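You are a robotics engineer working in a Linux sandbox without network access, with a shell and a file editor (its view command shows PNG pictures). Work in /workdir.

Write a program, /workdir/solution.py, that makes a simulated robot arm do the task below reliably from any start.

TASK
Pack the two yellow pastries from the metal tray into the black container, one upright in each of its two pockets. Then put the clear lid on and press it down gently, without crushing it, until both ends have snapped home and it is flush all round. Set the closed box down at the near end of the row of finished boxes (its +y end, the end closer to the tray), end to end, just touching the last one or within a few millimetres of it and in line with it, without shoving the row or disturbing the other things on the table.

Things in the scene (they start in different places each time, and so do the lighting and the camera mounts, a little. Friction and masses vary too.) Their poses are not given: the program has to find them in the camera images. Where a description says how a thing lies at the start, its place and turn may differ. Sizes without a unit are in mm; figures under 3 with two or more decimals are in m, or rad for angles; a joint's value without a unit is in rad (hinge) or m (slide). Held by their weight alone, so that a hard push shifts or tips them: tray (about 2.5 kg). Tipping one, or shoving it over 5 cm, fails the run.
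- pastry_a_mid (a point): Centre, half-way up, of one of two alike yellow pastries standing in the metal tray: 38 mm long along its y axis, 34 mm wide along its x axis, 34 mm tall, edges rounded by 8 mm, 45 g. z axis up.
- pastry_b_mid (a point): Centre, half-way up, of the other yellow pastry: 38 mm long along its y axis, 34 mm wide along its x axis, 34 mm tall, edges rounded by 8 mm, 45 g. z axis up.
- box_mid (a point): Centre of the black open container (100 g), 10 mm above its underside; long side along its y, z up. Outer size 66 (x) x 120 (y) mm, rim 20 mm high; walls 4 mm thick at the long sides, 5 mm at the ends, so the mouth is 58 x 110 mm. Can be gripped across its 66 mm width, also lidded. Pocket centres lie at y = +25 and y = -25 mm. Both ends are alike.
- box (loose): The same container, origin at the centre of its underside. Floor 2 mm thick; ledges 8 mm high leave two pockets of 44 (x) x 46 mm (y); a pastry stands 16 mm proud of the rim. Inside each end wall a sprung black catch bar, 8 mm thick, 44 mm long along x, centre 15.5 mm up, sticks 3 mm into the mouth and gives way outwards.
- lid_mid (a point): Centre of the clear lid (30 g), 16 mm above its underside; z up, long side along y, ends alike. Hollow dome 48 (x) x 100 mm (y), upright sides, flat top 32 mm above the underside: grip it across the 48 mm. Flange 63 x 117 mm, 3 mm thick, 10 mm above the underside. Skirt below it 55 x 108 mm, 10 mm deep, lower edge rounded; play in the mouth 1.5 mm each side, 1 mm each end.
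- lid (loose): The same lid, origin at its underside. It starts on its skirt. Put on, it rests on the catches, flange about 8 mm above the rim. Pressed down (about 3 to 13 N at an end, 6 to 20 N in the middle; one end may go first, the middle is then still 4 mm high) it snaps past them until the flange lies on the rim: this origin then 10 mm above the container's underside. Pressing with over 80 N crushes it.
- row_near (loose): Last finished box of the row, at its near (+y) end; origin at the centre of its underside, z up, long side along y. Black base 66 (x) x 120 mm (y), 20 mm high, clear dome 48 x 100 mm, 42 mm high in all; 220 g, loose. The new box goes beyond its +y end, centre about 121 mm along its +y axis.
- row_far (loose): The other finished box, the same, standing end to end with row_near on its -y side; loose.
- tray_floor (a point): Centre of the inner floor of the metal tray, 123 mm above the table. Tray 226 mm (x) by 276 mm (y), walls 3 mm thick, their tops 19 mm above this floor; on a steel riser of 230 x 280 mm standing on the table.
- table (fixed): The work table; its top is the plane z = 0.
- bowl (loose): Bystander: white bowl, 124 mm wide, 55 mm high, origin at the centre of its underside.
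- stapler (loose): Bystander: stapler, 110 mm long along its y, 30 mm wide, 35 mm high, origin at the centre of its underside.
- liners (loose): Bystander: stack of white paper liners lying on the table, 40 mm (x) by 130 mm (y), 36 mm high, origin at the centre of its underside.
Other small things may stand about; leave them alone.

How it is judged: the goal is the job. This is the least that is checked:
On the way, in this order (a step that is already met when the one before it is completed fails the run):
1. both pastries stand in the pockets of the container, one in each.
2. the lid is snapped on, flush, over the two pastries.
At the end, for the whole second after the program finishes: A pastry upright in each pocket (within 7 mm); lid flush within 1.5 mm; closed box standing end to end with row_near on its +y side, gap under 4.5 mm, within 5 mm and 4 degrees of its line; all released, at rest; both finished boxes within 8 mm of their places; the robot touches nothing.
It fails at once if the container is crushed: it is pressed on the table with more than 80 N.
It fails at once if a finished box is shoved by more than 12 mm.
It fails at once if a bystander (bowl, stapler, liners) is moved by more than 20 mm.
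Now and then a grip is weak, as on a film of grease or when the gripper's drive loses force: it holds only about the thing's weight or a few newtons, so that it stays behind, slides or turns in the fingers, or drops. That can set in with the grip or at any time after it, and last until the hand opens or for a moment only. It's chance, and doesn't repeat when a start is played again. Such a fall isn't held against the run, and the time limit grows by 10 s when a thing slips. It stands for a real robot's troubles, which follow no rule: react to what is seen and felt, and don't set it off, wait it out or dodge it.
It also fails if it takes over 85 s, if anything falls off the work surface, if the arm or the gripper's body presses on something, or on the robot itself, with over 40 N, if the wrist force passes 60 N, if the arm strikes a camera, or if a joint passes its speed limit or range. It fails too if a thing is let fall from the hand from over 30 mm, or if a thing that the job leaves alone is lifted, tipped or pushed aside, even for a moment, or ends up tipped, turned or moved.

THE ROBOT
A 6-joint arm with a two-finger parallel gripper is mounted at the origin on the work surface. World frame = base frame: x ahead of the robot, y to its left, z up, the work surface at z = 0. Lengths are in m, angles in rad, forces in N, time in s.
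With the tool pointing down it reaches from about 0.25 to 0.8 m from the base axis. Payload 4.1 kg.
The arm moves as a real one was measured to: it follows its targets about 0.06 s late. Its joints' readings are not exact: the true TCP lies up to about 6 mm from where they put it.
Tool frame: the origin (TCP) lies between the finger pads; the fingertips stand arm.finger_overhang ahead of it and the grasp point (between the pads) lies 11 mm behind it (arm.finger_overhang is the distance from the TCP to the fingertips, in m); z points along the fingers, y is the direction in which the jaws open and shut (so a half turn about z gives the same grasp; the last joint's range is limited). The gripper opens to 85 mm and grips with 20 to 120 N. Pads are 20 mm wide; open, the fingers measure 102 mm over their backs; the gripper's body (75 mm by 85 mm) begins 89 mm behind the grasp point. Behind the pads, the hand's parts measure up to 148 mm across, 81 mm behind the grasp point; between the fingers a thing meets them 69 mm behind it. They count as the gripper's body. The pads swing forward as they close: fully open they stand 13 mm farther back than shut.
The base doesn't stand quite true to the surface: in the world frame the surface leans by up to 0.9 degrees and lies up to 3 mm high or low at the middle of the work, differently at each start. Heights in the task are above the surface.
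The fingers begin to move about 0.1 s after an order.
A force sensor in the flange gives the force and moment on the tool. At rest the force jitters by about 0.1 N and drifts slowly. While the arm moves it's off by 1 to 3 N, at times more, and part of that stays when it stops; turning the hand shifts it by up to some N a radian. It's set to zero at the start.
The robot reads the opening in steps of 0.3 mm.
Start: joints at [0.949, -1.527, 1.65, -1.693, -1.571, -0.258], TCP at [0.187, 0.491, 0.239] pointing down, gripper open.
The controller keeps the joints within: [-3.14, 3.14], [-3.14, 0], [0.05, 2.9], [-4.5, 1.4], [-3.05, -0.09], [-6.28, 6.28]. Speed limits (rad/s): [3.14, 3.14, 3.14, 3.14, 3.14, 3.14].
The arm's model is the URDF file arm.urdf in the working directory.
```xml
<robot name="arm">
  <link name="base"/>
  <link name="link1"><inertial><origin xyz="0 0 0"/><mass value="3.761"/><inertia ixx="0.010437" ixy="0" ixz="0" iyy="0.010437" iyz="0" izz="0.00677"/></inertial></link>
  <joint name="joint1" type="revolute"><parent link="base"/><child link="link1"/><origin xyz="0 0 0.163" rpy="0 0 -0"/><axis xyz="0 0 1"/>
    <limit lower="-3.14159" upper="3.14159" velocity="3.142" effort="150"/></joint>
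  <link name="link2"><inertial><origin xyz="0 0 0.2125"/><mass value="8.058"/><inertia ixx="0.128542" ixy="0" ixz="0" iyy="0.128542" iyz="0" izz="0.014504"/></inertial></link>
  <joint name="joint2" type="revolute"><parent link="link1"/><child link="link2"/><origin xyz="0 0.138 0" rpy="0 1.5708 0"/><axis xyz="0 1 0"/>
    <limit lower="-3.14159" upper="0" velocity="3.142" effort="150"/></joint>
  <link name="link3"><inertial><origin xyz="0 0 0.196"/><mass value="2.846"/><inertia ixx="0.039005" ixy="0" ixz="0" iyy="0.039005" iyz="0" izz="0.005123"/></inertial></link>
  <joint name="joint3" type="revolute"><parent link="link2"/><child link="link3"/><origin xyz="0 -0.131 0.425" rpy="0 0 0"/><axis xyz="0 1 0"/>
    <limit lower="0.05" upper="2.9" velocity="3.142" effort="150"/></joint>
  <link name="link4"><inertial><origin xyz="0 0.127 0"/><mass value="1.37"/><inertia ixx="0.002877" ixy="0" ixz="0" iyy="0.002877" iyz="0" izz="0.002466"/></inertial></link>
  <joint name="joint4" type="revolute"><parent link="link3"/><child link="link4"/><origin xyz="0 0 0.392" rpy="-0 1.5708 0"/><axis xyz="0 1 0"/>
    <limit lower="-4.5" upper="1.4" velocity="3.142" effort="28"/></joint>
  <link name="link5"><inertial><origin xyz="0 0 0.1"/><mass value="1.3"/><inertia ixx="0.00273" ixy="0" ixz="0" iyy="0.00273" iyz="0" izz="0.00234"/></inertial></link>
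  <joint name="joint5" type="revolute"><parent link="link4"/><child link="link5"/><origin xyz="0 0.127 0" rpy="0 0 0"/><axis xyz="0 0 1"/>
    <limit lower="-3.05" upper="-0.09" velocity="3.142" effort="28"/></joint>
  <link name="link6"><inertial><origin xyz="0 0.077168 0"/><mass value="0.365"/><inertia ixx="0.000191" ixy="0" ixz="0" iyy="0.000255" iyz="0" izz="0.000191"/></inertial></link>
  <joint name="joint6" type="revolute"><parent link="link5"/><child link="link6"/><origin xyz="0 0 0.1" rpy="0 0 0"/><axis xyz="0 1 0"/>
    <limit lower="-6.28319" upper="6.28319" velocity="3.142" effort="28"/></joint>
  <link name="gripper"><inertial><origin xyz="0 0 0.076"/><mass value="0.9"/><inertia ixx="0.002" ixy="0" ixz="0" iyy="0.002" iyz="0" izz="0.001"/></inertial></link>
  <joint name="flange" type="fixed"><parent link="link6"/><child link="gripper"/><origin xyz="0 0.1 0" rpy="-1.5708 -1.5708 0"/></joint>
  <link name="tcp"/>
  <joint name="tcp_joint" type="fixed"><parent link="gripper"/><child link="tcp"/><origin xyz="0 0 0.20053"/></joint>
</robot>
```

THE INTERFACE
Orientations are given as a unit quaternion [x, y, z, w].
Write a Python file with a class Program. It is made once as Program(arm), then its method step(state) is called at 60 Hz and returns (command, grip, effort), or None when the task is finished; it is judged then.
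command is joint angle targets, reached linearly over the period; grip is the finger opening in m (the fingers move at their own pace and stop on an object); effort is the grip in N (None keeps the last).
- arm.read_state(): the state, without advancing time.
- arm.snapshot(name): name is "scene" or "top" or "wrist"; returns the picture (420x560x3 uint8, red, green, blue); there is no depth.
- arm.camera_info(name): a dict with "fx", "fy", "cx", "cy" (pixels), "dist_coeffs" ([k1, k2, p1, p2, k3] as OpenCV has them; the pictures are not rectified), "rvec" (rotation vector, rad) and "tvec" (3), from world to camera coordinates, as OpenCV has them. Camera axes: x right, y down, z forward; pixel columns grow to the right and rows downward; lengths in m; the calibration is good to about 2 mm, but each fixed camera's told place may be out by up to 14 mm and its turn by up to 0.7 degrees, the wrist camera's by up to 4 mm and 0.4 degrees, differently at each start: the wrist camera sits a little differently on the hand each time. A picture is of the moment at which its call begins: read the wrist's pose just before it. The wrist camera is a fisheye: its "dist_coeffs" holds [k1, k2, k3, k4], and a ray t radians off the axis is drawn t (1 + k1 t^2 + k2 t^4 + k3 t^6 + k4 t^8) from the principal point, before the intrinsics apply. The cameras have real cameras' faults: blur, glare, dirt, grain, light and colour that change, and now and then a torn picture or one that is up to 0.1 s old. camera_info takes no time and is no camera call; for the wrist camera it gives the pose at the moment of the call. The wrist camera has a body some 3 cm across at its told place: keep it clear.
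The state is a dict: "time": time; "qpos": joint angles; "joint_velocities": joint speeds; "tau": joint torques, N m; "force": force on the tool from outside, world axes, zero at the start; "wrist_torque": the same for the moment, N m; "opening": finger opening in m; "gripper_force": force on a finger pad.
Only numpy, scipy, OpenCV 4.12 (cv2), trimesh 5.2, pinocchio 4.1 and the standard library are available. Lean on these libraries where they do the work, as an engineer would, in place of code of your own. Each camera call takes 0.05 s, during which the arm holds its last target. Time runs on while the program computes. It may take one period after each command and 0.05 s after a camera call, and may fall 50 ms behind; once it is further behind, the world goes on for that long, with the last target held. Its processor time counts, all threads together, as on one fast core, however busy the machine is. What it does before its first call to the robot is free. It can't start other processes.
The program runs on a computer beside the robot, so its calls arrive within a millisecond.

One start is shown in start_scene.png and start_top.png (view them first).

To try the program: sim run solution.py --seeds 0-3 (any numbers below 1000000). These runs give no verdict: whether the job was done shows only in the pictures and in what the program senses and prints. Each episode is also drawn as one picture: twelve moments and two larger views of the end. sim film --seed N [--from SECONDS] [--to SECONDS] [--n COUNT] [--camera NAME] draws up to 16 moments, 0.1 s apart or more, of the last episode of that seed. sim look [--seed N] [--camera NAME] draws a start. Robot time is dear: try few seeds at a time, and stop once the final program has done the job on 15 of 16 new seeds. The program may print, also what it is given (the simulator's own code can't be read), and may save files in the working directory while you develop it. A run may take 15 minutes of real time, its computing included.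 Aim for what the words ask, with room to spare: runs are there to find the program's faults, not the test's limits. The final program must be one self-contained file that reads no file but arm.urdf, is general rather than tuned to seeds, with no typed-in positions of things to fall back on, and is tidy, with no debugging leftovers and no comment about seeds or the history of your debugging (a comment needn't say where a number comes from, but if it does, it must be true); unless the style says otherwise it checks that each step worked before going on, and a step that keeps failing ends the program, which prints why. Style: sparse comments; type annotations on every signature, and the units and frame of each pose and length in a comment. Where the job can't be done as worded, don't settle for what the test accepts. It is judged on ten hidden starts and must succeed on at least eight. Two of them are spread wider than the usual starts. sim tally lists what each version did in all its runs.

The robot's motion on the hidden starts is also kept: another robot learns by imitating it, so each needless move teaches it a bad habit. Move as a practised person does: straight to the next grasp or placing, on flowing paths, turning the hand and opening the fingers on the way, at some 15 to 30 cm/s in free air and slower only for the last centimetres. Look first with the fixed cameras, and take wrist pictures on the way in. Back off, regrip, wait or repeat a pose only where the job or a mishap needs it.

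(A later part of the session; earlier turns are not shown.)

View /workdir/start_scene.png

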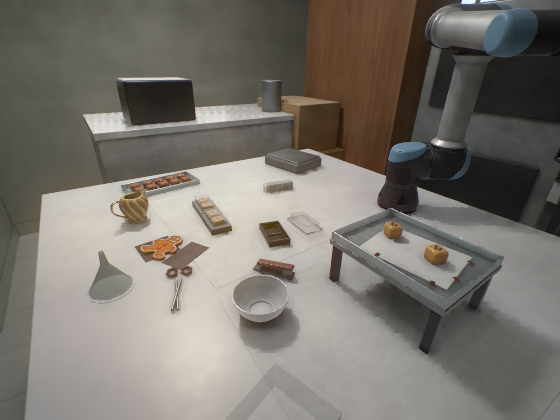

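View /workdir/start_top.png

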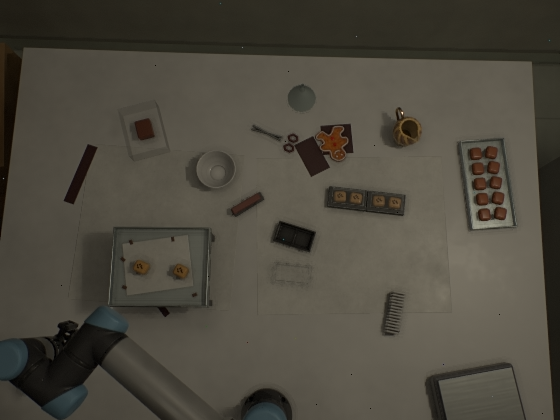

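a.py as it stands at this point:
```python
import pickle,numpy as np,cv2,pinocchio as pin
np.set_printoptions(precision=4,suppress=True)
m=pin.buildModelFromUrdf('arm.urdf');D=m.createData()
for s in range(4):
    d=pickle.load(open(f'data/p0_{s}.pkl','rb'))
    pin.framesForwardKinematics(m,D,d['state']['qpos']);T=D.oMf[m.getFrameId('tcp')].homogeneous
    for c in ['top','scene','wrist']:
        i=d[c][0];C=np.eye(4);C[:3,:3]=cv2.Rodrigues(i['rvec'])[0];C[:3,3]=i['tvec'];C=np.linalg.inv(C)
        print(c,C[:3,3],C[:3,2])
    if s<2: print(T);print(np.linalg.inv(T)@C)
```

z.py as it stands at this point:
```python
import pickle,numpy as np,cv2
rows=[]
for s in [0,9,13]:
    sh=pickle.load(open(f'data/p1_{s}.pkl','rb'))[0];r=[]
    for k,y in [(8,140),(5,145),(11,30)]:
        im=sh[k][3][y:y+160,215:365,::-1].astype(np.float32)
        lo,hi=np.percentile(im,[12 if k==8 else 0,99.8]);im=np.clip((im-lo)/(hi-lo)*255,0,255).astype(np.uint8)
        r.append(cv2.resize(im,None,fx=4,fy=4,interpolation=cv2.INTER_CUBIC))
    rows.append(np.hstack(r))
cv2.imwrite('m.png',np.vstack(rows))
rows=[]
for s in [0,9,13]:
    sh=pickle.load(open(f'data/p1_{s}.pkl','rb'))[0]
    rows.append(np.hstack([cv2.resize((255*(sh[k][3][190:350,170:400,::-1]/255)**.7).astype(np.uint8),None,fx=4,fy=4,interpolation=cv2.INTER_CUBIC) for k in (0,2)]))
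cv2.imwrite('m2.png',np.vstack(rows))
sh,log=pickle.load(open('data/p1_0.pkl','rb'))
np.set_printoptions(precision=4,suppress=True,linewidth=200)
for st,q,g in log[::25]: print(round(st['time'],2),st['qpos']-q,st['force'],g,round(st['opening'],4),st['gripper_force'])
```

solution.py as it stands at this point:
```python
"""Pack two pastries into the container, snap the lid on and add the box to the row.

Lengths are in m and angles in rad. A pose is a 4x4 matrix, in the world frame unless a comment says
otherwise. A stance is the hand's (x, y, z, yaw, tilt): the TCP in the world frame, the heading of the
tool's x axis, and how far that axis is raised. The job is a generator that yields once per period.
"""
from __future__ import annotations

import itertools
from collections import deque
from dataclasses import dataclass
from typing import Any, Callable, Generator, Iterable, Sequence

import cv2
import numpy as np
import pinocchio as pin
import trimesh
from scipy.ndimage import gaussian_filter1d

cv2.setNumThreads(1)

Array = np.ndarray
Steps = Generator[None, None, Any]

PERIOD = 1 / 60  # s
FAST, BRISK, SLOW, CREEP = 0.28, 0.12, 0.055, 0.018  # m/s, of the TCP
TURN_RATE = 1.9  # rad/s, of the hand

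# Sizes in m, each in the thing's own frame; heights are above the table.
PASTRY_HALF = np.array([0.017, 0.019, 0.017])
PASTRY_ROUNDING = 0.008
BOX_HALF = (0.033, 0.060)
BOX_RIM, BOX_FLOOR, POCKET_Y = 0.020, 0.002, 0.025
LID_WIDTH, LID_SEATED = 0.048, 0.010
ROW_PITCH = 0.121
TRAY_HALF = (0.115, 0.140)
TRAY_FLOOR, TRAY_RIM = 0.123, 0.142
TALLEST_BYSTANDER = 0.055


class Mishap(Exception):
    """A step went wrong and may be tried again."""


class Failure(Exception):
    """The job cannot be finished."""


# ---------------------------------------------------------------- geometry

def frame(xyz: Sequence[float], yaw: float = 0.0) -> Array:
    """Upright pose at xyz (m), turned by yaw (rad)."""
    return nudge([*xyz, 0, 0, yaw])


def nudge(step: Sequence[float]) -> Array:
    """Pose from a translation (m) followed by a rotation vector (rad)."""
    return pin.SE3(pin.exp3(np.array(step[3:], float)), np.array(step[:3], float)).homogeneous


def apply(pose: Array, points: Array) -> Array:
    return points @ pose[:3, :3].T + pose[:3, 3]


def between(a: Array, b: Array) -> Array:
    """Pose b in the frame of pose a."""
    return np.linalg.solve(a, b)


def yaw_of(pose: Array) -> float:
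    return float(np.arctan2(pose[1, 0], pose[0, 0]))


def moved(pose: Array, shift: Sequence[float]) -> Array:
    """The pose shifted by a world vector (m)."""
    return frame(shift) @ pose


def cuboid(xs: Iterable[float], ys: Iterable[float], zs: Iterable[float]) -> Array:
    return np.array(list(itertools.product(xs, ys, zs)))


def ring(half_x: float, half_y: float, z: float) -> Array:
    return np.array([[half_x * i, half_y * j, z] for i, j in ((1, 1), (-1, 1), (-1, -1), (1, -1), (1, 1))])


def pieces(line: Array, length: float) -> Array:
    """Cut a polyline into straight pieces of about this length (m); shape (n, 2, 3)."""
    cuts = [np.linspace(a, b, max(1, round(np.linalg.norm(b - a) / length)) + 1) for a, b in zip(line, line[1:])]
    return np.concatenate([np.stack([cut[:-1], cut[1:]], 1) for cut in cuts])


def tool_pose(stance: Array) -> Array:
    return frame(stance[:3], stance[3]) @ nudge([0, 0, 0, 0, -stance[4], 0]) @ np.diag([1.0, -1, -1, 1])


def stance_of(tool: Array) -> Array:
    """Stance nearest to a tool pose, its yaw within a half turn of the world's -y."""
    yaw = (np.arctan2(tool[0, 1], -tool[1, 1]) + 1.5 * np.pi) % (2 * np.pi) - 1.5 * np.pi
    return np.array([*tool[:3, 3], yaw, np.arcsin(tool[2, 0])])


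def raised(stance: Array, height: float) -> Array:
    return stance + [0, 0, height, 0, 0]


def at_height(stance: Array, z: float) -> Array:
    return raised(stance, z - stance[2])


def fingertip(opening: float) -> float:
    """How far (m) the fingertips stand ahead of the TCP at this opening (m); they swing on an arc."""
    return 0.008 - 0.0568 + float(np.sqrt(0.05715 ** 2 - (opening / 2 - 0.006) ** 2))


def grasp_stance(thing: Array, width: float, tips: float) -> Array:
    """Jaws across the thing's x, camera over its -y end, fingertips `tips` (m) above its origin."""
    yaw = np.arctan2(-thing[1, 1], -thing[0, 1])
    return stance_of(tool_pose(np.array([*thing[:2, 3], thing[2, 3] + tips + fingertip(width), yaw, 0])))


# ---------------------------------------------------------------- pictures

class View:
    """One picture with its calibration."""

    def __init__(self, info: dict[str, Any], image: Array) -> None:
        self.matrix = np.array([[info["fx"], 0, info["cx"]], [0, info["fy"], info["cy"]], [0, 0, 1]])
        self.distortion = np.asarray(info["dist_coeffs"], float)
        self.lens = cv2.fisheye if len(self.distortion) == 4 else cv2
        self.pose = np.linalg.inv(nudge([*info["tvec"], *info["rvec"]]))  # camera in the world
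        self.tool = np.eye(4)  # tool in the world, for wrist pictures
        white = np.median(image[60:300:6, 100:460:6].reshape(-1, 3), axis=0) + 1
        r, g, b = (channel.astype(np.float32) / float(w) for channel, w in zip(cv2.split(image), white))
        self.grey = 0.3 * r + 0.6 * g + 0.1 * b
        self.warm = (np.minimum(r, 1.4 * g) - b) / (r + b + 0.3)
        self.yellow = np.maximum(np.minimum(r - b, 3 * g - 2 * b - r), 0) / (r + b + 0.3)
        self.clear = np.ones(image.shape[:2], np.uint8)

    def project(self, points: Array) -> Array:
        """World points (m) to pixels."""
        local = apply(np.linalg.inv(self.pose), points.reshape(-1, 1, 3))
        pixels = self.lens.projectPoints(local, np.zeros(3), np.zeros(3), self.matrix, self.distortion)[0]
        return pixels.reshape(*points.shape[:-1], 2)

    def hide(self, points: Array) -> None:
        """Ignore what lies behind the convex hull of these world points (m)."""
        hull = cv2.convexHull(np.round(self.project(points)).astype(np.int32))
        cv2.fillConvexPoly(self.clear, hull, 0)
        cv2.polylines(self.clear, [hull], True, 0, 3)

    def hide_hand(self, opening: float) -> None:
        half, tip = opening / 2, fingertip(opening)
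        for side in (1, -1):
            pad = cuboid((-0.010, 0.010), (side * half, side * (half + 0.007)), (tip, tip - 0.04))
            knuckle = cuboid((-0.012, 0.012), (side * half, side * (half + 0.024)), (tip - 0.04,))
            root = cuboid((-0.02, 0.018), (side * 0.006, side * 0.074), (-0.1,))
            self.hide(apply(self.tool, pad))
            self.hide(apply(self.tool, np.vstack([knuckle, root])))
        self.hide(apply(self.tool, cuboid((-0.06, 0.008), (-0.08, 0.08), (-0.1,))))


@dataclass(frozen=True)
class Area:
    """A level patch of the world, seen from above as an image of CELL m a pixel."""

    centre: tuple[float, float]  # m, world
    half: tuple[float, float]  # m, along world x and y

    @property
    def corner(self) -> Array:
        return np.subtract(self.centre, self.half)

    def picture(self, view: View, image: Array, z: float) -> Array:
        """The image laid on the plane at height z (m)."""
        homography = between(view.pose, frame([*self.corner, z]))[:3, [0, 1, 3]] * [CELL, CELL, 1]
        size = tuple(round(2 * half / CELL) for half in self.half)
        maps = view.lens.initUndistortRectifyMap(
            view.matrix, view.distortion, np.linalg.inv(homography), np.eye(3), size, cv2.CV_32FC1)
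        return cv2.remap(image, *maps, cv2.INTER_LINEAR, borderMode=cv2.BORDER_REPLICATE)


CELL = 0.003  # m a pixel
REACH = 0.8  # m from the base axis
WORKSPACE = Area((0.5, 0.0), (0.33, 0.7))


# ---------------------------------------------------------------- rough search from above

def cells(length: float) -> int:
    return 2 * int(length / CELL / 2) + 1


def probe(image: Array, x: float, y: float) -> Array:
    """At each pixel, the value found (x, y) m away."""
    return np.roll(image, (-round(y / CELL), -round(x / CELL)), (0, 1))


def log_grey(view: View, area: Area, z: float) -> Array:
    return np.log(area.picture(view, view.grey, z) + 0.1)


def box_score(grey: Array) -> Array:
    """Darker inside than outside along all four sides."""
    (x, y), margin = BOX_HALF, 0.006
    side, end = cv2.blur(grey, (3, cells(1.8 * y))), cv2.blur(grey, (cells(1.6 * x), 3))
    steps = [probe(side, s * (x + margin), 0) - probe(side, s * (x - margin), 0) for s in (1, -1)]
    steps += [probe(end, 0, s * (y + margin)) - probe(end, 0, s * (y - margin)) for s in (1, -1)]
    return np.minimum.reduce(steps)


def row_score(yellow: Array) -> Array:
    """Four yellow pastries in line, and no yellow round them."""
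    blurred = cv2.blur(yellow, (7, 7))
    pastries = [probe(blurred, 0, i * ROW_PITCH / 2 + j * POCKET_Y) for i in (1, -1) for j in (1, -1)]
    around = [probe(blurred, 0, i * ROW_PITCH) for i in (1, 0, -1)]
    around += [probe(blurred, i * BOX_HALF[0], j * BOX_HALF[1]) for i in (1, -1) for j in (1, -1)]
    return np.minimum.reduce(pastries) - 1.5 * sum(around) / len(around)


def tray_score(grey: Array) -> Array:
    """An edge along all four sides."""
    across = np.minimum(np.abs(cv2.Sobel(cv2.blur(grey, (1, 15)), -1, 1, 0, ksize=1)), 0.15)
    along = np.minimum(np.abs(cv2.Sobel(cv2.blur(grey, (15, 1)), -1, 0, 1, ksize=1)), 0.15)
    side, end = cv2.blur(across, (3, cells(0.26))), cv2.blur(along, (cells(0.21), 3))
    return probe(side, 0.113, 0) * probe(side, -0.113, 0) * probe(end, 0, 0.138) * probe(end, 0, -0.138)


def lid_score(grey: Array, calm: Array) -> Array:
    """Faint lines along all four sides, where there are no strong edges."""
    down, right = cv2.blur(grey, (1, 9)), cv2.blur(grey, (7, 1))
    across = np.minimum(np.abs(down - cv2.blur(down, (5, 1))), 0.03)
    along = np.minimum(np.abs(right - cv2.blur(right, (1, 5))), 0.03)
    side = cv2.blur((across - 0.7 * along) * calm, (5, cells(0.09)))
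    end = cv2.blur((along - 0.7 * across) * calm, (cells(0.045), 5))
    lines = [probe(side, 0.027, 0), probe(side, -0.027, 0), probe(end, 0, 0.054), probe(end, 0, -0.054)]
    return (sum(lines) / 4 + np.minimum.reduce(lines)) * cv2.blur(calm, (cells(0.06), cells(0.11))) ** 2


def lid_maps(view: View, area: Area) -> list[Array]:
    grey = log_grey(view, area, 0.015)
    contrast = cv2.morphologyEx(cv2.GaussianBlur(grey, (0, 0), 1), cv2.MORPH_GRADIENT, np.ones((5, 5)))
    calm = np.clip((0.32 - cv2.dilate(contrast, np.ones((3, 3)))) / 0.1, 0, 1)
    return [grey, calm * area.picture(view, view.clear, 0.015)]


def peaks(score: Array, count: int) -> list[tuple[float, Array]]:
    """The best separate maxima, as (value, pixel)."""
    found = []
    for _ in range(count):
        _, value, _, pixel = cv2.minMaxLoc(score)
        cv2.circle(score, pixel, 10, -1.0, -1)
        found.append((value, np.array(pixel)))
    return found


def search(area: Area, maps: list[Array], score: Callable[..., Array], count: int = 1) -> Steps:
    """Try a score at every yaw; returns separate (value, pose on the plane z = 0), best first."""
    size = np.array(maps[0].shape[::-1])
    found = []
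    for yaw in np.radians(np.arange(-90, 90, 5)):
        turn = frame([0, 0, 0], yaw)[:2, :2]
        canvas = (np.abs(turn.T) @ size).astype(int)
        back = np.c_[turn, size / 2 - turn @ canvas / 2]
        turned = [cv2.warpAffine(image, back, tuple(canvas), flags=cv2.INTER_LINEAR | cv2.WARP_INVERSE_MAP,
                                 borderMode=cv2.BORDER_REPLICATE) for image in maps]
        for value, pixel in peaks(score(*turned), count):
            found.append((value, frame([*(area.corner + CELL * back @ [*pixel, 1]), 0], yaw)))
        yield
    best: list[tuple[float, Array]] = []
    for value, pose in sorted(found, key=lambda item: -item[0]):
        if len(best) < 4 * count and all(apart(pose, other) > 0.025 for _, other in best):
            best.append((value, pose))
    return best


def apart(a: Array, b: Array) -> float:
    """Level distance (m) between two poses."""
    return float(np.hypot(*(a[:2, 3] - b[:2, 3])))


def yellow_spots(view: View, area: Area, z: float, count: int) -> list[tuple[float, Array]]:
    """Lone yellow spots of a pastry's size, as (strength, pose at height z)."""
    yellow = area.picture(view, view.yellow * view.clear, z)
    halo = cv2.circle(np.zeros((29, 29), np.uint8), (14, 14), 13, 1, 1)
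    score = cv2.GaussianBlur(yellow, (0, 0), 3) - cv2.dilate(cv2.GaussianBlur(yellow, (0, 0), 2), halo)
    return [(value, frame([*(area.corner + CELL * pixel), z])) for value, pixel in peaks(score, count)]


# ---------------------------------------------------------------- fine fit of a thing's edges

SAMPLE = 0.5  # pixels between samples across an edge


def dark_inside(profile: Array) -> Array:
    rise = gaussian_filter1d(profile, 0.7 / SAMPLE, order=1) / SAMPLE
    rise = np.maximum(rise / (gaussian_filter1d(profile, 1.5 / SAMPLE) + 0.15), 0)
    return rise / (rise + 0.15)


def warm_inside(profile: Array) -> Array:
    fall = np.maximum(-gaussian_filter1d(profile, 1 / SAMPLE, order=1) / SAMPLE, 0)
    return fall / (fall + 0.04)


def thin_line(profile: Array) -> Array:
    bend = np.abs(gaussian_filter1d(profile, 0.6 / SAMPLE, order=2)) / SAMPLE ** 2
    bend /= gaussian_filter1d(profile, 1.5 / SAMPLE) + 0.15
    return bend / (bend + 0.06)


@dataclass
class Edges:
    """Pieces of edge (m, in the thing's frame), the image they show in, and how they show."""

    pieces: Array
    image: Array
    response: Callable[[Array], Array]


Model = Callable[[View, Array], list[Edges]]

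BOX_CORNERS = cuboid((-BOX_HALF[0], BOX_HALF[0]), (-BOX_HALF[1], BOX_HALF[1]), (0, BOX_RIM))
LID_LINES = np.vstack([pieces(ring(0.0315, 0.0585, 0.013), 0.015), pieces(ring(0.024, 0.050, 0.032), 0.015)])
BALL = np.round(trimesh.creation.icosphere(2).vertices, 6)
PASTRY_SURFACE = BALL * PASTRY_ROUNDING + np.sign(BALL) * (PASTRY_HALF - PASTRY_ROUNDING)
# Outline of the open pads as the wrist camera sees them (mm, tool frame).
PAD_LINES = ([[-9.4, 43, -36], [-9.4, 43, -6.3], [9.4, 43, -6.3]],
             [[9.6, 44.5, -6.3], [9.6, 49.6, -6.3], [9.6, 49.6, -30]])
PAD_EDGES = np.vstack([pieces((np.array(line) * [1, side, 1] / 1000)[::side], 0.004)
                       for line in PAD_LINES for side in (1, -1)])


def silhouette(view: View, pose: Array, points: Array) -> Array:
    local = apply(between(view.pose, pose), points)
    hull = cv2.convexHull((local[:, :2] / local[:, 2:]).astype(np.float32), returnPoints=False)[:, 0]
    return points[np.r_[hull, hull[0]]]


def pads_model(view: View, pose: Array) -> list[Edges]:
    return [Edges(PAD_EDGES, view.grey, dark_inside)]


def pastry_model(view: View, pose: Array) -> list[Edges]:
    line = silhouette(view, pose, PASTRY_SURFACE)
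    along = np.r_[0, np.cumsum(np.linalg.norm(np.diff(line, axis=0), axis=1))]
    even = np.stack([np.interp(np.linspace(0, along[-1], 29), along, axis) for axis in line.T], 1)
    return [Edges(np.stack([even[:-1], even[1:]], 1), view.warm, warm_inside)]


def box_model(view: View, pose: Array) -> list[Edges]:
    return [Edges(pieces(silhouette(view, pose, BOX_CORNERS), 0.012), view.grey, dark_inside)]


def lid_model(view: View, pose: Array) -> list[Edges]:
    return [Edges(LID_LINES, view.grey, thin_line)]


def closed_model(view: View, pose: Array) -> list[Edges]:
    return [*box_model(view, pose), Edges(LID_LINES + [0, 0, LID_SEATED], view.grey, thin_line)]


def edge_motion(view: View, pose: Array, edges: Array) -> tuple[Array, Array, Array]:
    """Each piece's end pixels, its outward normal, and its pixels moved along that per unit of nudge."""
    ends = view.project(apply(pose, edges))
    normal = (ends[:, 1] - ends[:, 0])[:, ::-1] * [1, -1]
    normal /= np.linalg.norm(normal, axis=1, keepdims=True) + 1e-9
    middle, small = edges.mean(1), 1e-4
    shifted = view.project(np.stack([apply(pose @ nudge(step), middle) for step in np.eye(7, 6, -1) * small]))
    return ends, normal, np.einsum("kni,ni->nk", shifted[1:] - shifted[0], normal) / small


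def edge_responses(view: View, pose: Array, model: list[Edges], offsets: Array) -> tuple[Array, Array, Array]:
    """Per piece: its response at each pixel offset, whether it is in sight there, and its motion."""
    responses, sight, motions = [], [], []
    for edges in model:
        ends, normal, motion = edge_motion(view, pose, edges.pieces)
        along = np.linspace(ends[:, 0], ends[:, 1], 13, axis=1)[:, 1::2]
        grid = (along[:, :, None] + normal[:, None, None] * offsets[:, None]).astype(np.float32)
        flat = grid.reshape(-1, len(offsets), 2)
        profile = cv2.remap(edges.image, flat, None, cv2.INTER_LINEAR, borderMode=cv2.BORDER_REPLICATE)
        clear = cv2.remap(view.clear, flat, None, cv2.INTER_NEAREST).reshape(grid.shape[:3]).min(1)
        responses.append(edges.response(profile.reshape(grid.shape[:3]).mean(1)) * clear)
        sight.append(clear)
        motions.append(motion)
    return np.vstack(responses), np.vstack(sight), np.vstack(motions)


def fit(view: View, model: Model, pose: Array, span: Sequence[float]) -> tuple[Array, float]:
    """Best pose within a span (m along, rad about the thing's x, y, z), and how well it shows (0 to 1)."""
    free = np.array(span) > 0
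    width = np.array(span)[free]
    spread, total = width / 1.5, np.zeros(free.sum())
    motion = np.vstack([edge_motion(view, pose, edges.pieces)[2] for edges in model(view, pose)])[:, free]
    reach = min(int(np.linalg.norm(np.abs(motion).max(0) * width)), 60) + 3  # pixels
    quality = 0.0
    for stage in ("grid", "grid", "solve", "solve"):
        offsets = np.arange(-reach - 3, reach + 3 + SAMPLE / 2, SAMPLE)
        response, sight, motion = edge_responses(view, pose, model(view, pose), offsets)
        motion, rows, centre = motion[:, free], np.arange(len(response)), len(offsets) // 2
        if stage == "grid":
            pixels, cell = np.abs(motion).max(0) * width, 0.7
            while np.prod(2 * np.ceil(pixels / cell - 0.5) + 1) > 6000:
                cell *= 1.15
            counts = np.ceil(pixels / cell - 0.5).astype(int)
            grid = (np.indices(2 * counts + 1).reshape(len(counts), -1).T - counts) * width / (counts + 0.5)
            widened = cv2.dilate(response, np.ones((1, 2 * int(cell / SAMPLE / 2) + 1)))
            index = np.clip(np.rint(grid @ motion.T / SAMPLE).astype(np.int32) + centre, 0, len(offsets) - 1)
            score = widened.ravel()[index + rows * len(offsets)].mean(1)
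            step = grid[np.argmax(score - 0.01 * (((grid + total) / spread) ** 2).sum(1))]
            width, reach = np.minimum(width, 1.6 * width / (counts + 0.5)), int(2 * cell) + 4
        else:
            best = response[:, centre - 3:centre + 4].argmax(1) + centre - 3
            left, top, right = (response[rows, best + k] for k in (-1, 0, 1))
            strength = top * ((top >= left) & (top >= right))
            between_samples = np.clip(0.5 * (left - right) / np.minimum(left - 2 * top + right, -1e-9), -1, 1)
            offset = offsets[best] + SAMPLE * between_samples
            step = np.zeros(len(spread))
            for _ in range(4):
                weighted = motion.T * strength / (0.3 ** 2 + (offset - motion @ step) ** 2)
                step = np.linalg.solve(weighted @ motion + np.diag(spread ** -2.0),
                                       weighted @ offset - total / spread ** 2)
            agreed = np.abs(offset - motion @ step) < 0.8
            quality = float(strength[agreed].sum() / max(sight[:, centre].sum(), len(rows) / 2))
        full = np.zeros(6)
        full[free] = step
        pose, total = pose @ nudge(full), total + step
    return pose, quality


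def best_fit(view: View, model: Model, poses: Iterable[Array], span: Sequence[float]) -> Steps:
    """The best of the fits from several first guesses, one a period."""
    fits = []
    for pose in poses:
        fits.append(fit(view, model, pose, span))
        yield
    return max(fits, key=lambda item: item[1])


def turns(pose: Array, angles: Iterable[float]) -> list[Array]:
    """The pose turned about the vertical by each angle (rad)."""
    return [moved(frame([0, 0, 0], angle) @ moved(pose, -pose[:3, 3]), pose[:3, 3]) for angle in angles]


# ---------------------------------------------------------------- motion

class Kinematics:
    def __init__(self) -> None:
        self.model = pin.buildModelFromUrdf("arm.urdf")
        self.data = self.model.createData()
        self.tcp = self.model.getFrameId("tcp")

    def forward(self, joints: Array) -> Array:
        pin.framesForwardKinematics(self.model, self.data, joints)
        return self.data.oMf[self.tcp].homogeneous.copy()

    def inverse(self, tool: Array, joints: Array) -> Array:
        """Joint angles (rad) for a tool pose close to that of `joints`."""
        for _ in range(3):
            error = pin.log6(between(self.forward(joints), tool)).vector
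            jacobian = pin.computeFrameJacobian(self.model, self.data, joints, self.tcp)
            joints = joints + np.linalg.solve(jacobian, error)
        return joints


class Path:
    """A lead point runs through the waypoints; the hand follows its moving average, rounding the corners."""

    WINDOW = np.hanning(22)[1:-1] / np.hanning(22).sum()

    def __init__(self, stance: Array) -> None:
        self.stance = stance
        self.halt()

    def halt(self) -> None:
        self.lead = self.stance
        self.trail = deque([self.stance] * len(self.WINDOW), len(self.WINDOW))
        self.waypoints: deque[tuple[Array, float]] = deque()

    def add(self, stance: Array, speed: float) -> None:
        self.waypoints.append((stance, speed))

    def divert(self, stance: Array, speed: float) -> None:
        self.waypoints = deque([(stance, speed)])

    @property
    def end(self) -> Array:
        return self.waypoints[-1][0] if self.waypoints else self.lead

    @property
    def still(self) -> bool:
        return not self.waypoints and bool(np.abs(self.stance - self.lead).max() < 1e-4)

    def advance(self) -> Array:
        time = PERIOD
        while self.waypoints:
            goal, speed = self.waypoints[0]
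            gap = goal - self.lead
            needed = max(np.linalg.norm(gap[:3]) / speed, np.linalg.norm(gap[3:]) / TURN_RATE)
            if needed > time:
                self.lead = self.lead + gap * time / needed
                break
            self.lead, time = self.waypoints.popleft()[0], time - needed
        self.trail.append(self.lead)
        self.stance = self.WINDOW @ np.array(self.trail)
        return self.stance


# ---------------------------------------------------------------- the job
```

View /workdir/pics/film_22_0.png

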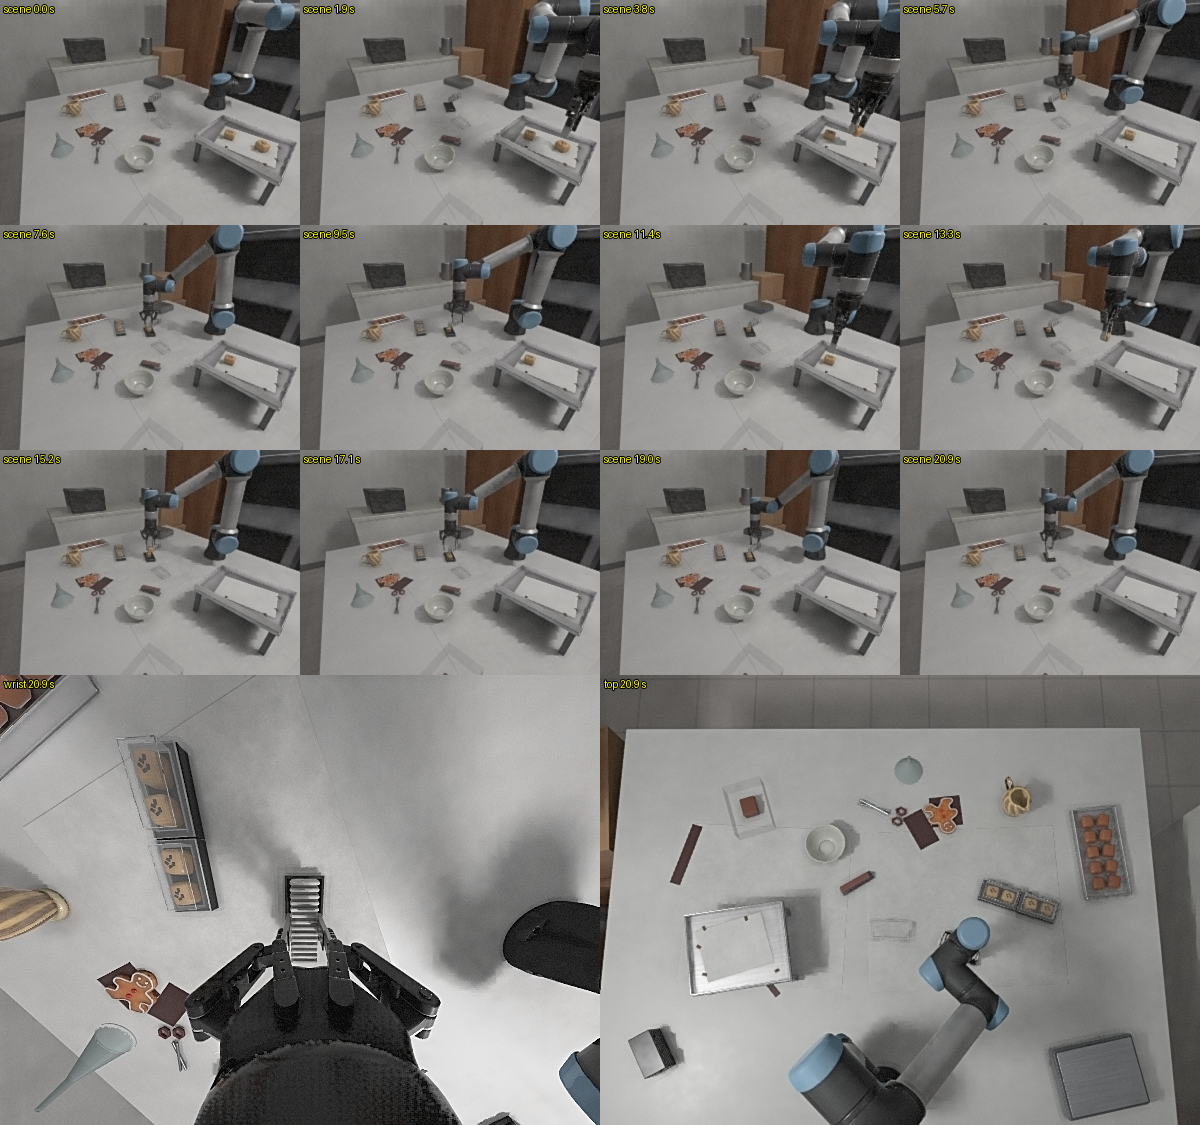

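```bash
cd /workdir; python3 - <<'E'
s=open('core.py').read()
a=s.index('def lid_score');b=s.index('def lid_maps')
s=s[:a]+'''def lid_score(grey: Array, calm: Array) -> Array:
    """Faint lines along all four sides, none in the middle, and no strong edges."""
    down, right = cv2.blur(grey, (1, 9)), cv2.blur(grey, (7, 1))
    across = np.minimum(np.abs(down - cv2.blur(down, (5, 1))), 0.03)
    along = np.minimum(np.abs(right - cv2.blur(right, (1, 5))), 0.03)
    side = cv2.blur((across - 0.7 * along) * calm, (5, cells(0.09)))
    end = cv2.blur((along - 0.7 * across) * calm, (cells(0.045), 5))
    lines = [probe(side, 0.027, 0), probe(side, -0.027, 0), probe(end, 0, 0.054), probe(end, 0, -0.054)]
    middle = cv2.blur(np.maximum(across, along), (cells(0.02), cells(0.07)))
    score = sum(lines) / 4 + np.minimum.reduce(lines) - 0.5 * middle
    return score * cv2.blur(calm, (cells(0.06), cells(0.11))) ** 2


'''+s[b:]
open('core.py','w').write(s)
E
cat > t4.py <<'E'
from core import *
import pickle
def fin(g):
    try:
        while 1: next(g)
    except StopIteration as e: return e.value
GT={0:(335,184),1:(345,175),2:(259,150),3:(432,164),4:(416,210),5:(245,218),6:(285,204),7:(440,212),8:(394,208),9:(325,191),10:(431,175),11:(448,225),12:(247,184),13:(297,207),14:(357,177)}
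A=Area((.5,-.03),(.25,.4))
for s,(u,w) in GT.items():
    d=pickle.load(open(f'data/p0_{s}.pkl','rb'));g=frame([.85-w*.002,.65-u*.002,0]);o=f'{s:2d}'
    for c in ['top','scene']:
        v=View(d[c][0],np.mean(d[c][1][:2],0));r=fin(search(A,lid_maps(v,A),lid_score,2))
        o+=' | '+' '.join(f"{a*1e3:4.1f}{'*' if apart(p,g)<.05 else ' '}" for a,p in r[:6])
    print(o)
for s in (0,9,13):
    for sh in pickle.load(open(f'data/p1_{s}.pkl','rb'))[0][1:9]:
        v=View(sh[2],sh[3]);v.tool=Kinematics().forward(sh[1]['qpos']);v.hide_hand(sh[1]['opening']);u,w=GT[s];g=frame([.85-w*.002,.65-u*.002,0])
        r=fin(search(A,lid_maps(v,A),lid_score,2))
        print(s,sh[0],' '.join(f"{a*1e3:4.1f}{'*' if apart(p,g)<.05 else ' '}({fit(v,lid_model,p,[.008,.008,0,0,0,.1])[1]:.2f})" for a,p in r[:4]))
E
python3 t4.py
```

```text
 0 | 10.7   9.6*  9.0   8.6   8.4   7.6  | 13.8*  9.4   7.4   7.2   6.4   5.9 
 1 | 20.4*  8.9   8.9   7.8   7.7   7.6  | 11.8* 10.3   7.4   6.3   6.2   6.2 
 2 | 18.2* 10.4   9.9   9.7   8.8   8.3  | 20.0* 10.0   7.4   5.9   5.7   5.1 
 3 | 17.7*  8.7   8.2   7.5   7.5   6.6  | 11.2* 10.3   7.9   7.8   7.4   6.5 
 4 | 17.3* 13.1   7.8   7.7   7.5   7.3  | 16.8*  7.5   6.9   6.9   6.7   6.5 
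 5 | 21.0*  8.9   8.3   8.0   6.3   6.2  |  7.2   7.1   6.4   6.1   5.5   5.5 
 6 | 25.4* 12.2  10.1   8.6   8.3   7.6  | 10.4   8.1   6.3   6.0   5.7   5.6 
 7 | 19.7*  9.9   9.2   7.0   6.4   5.8  | 12.8* 11.8   9.1   7.1   6.9   6.9 
 8 | 13.8* 13.6  11.6   6.9   6.5   5.6  | 13.3*  8.5   7.9   6.5   6.0   5.9 
 9 | 11.0  10.8   8.8   8.4   7.6   7.6* | 11.8  11.1   9.7   9.2   8.8   7.3 
10 | 16.4* 10.4  10.4  10.3   9.2   8.7  | 10.7   8.7*  6.6   6.4   5.9   5.9 
11 | 12.3   9.9   9.1   9.0   8.2   8.1  | 18.6*  7.3   6.5   6.5   6.3   6.2 
12 | 19.4*  7.9   6.6   5.9   5.6   5.2  | 14.1  11.9   9.2   8.5   7.4   7.1 
13 | 16.9  10.1*  8.9   8.7   7.5   7.0  | 14.1  12.0  11.6   9.7   8.4   7.7 
14 | 14.2* 10.9   6.2   6.1   5.4   5.4  | 21.6* 10.8  10.0   8.7   6.9   6.9 
0 pastry  8.3 (0.30)  7.8 (0.18)  7.3 (0.21)  6.8 (0.01)
0 pastry  8.7 (0.29)  7.9 (0.18)  7.1 (0.26)  6.6 (0.23)
0 box  7.9 (0.23)  7.1 (0.06)  7.1 (0.19)  6.3 (0.07)
0 box 15.7 (0.17) 14.3 (0.07) 14.0 (0.03)  7.2 (0.02)
0 box  8.0 (0.03)  6.4 (0.13)  6.2 (0.03)  6.0 (0.19)
0 lid 27.9*(0.46) 12.8 (0.13)  7.1 (0.06)  6.7 (0.17)
0 lid 29.7*(0.50) 11.3 (0.13) 10.2 (0.14)  9.9 (0.03)
0 lid 31.7*(0.44)  9.6 (0.29)  5.9 (0.01)  5.0 (0.27)
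9 pastry 26.6*(0.48)  8.8 (0.19)  7.9 (0.06)  6.9 (0.19)
9 pastry 27.8*(0.45)  8.4 (0.00)  7.3 (0.30)  7.0 (0.12)
9 box 11.2 (0.15)  6.9 (0.10)  6.7 (0.09)  6.4 (0.12)
9 box 19.0 (0.17) 10.8 (0.06)  6.4 (0.04)  4.4 (0.02)
9 box  6.1 (0.02)  5.7 (0.07)  4.4 (0.11)  4.3 (0.13)
9 lid 20.9*(0.44)  5.4 (0.13)  5.0 (0.06)  5.0*(0.15)
9 lid 19.1*(0.17)  7.4*(0.16)  5.9 (0.00)  4.8 (0.09)
9 lid 10.1*(0.39)  9.5 (0.13)  6.0 (0.17)  5.6 (0.00)
13 pastry 27.7*(0.47) 14.4 (0.21) 10.5 (0.36)  8.0 (0.21)
13 pastry 24.6*(0.48) 12.2 (0.16)  9.6 (0.23)  8.6 (0.21)
13 box 14.4 (0.22) 12.4 (0.17)  9.0 (0.08)  7.6 (0.13)
13 box 12.2 (0.00) 12.2 (0.23) 11.7 (0.07) 11.3 (0.00)
13 box 15.2 (0.00) 11.8 (0.00) 10.0 (0.00)  7.1 (0.00)
13 lid 15.7*(0.25)  8.0 (0.14)  5.5 (0.11)  5.3 (0.00)
13 lid 12.0*(0.44)  9.4 (0.00)  8.0 (0.00)  7.0 (0.20)
13 lid 13.0*(0.35) 10.5 (0.00)  9.7 (0.00)  8.6 (0.00)
```

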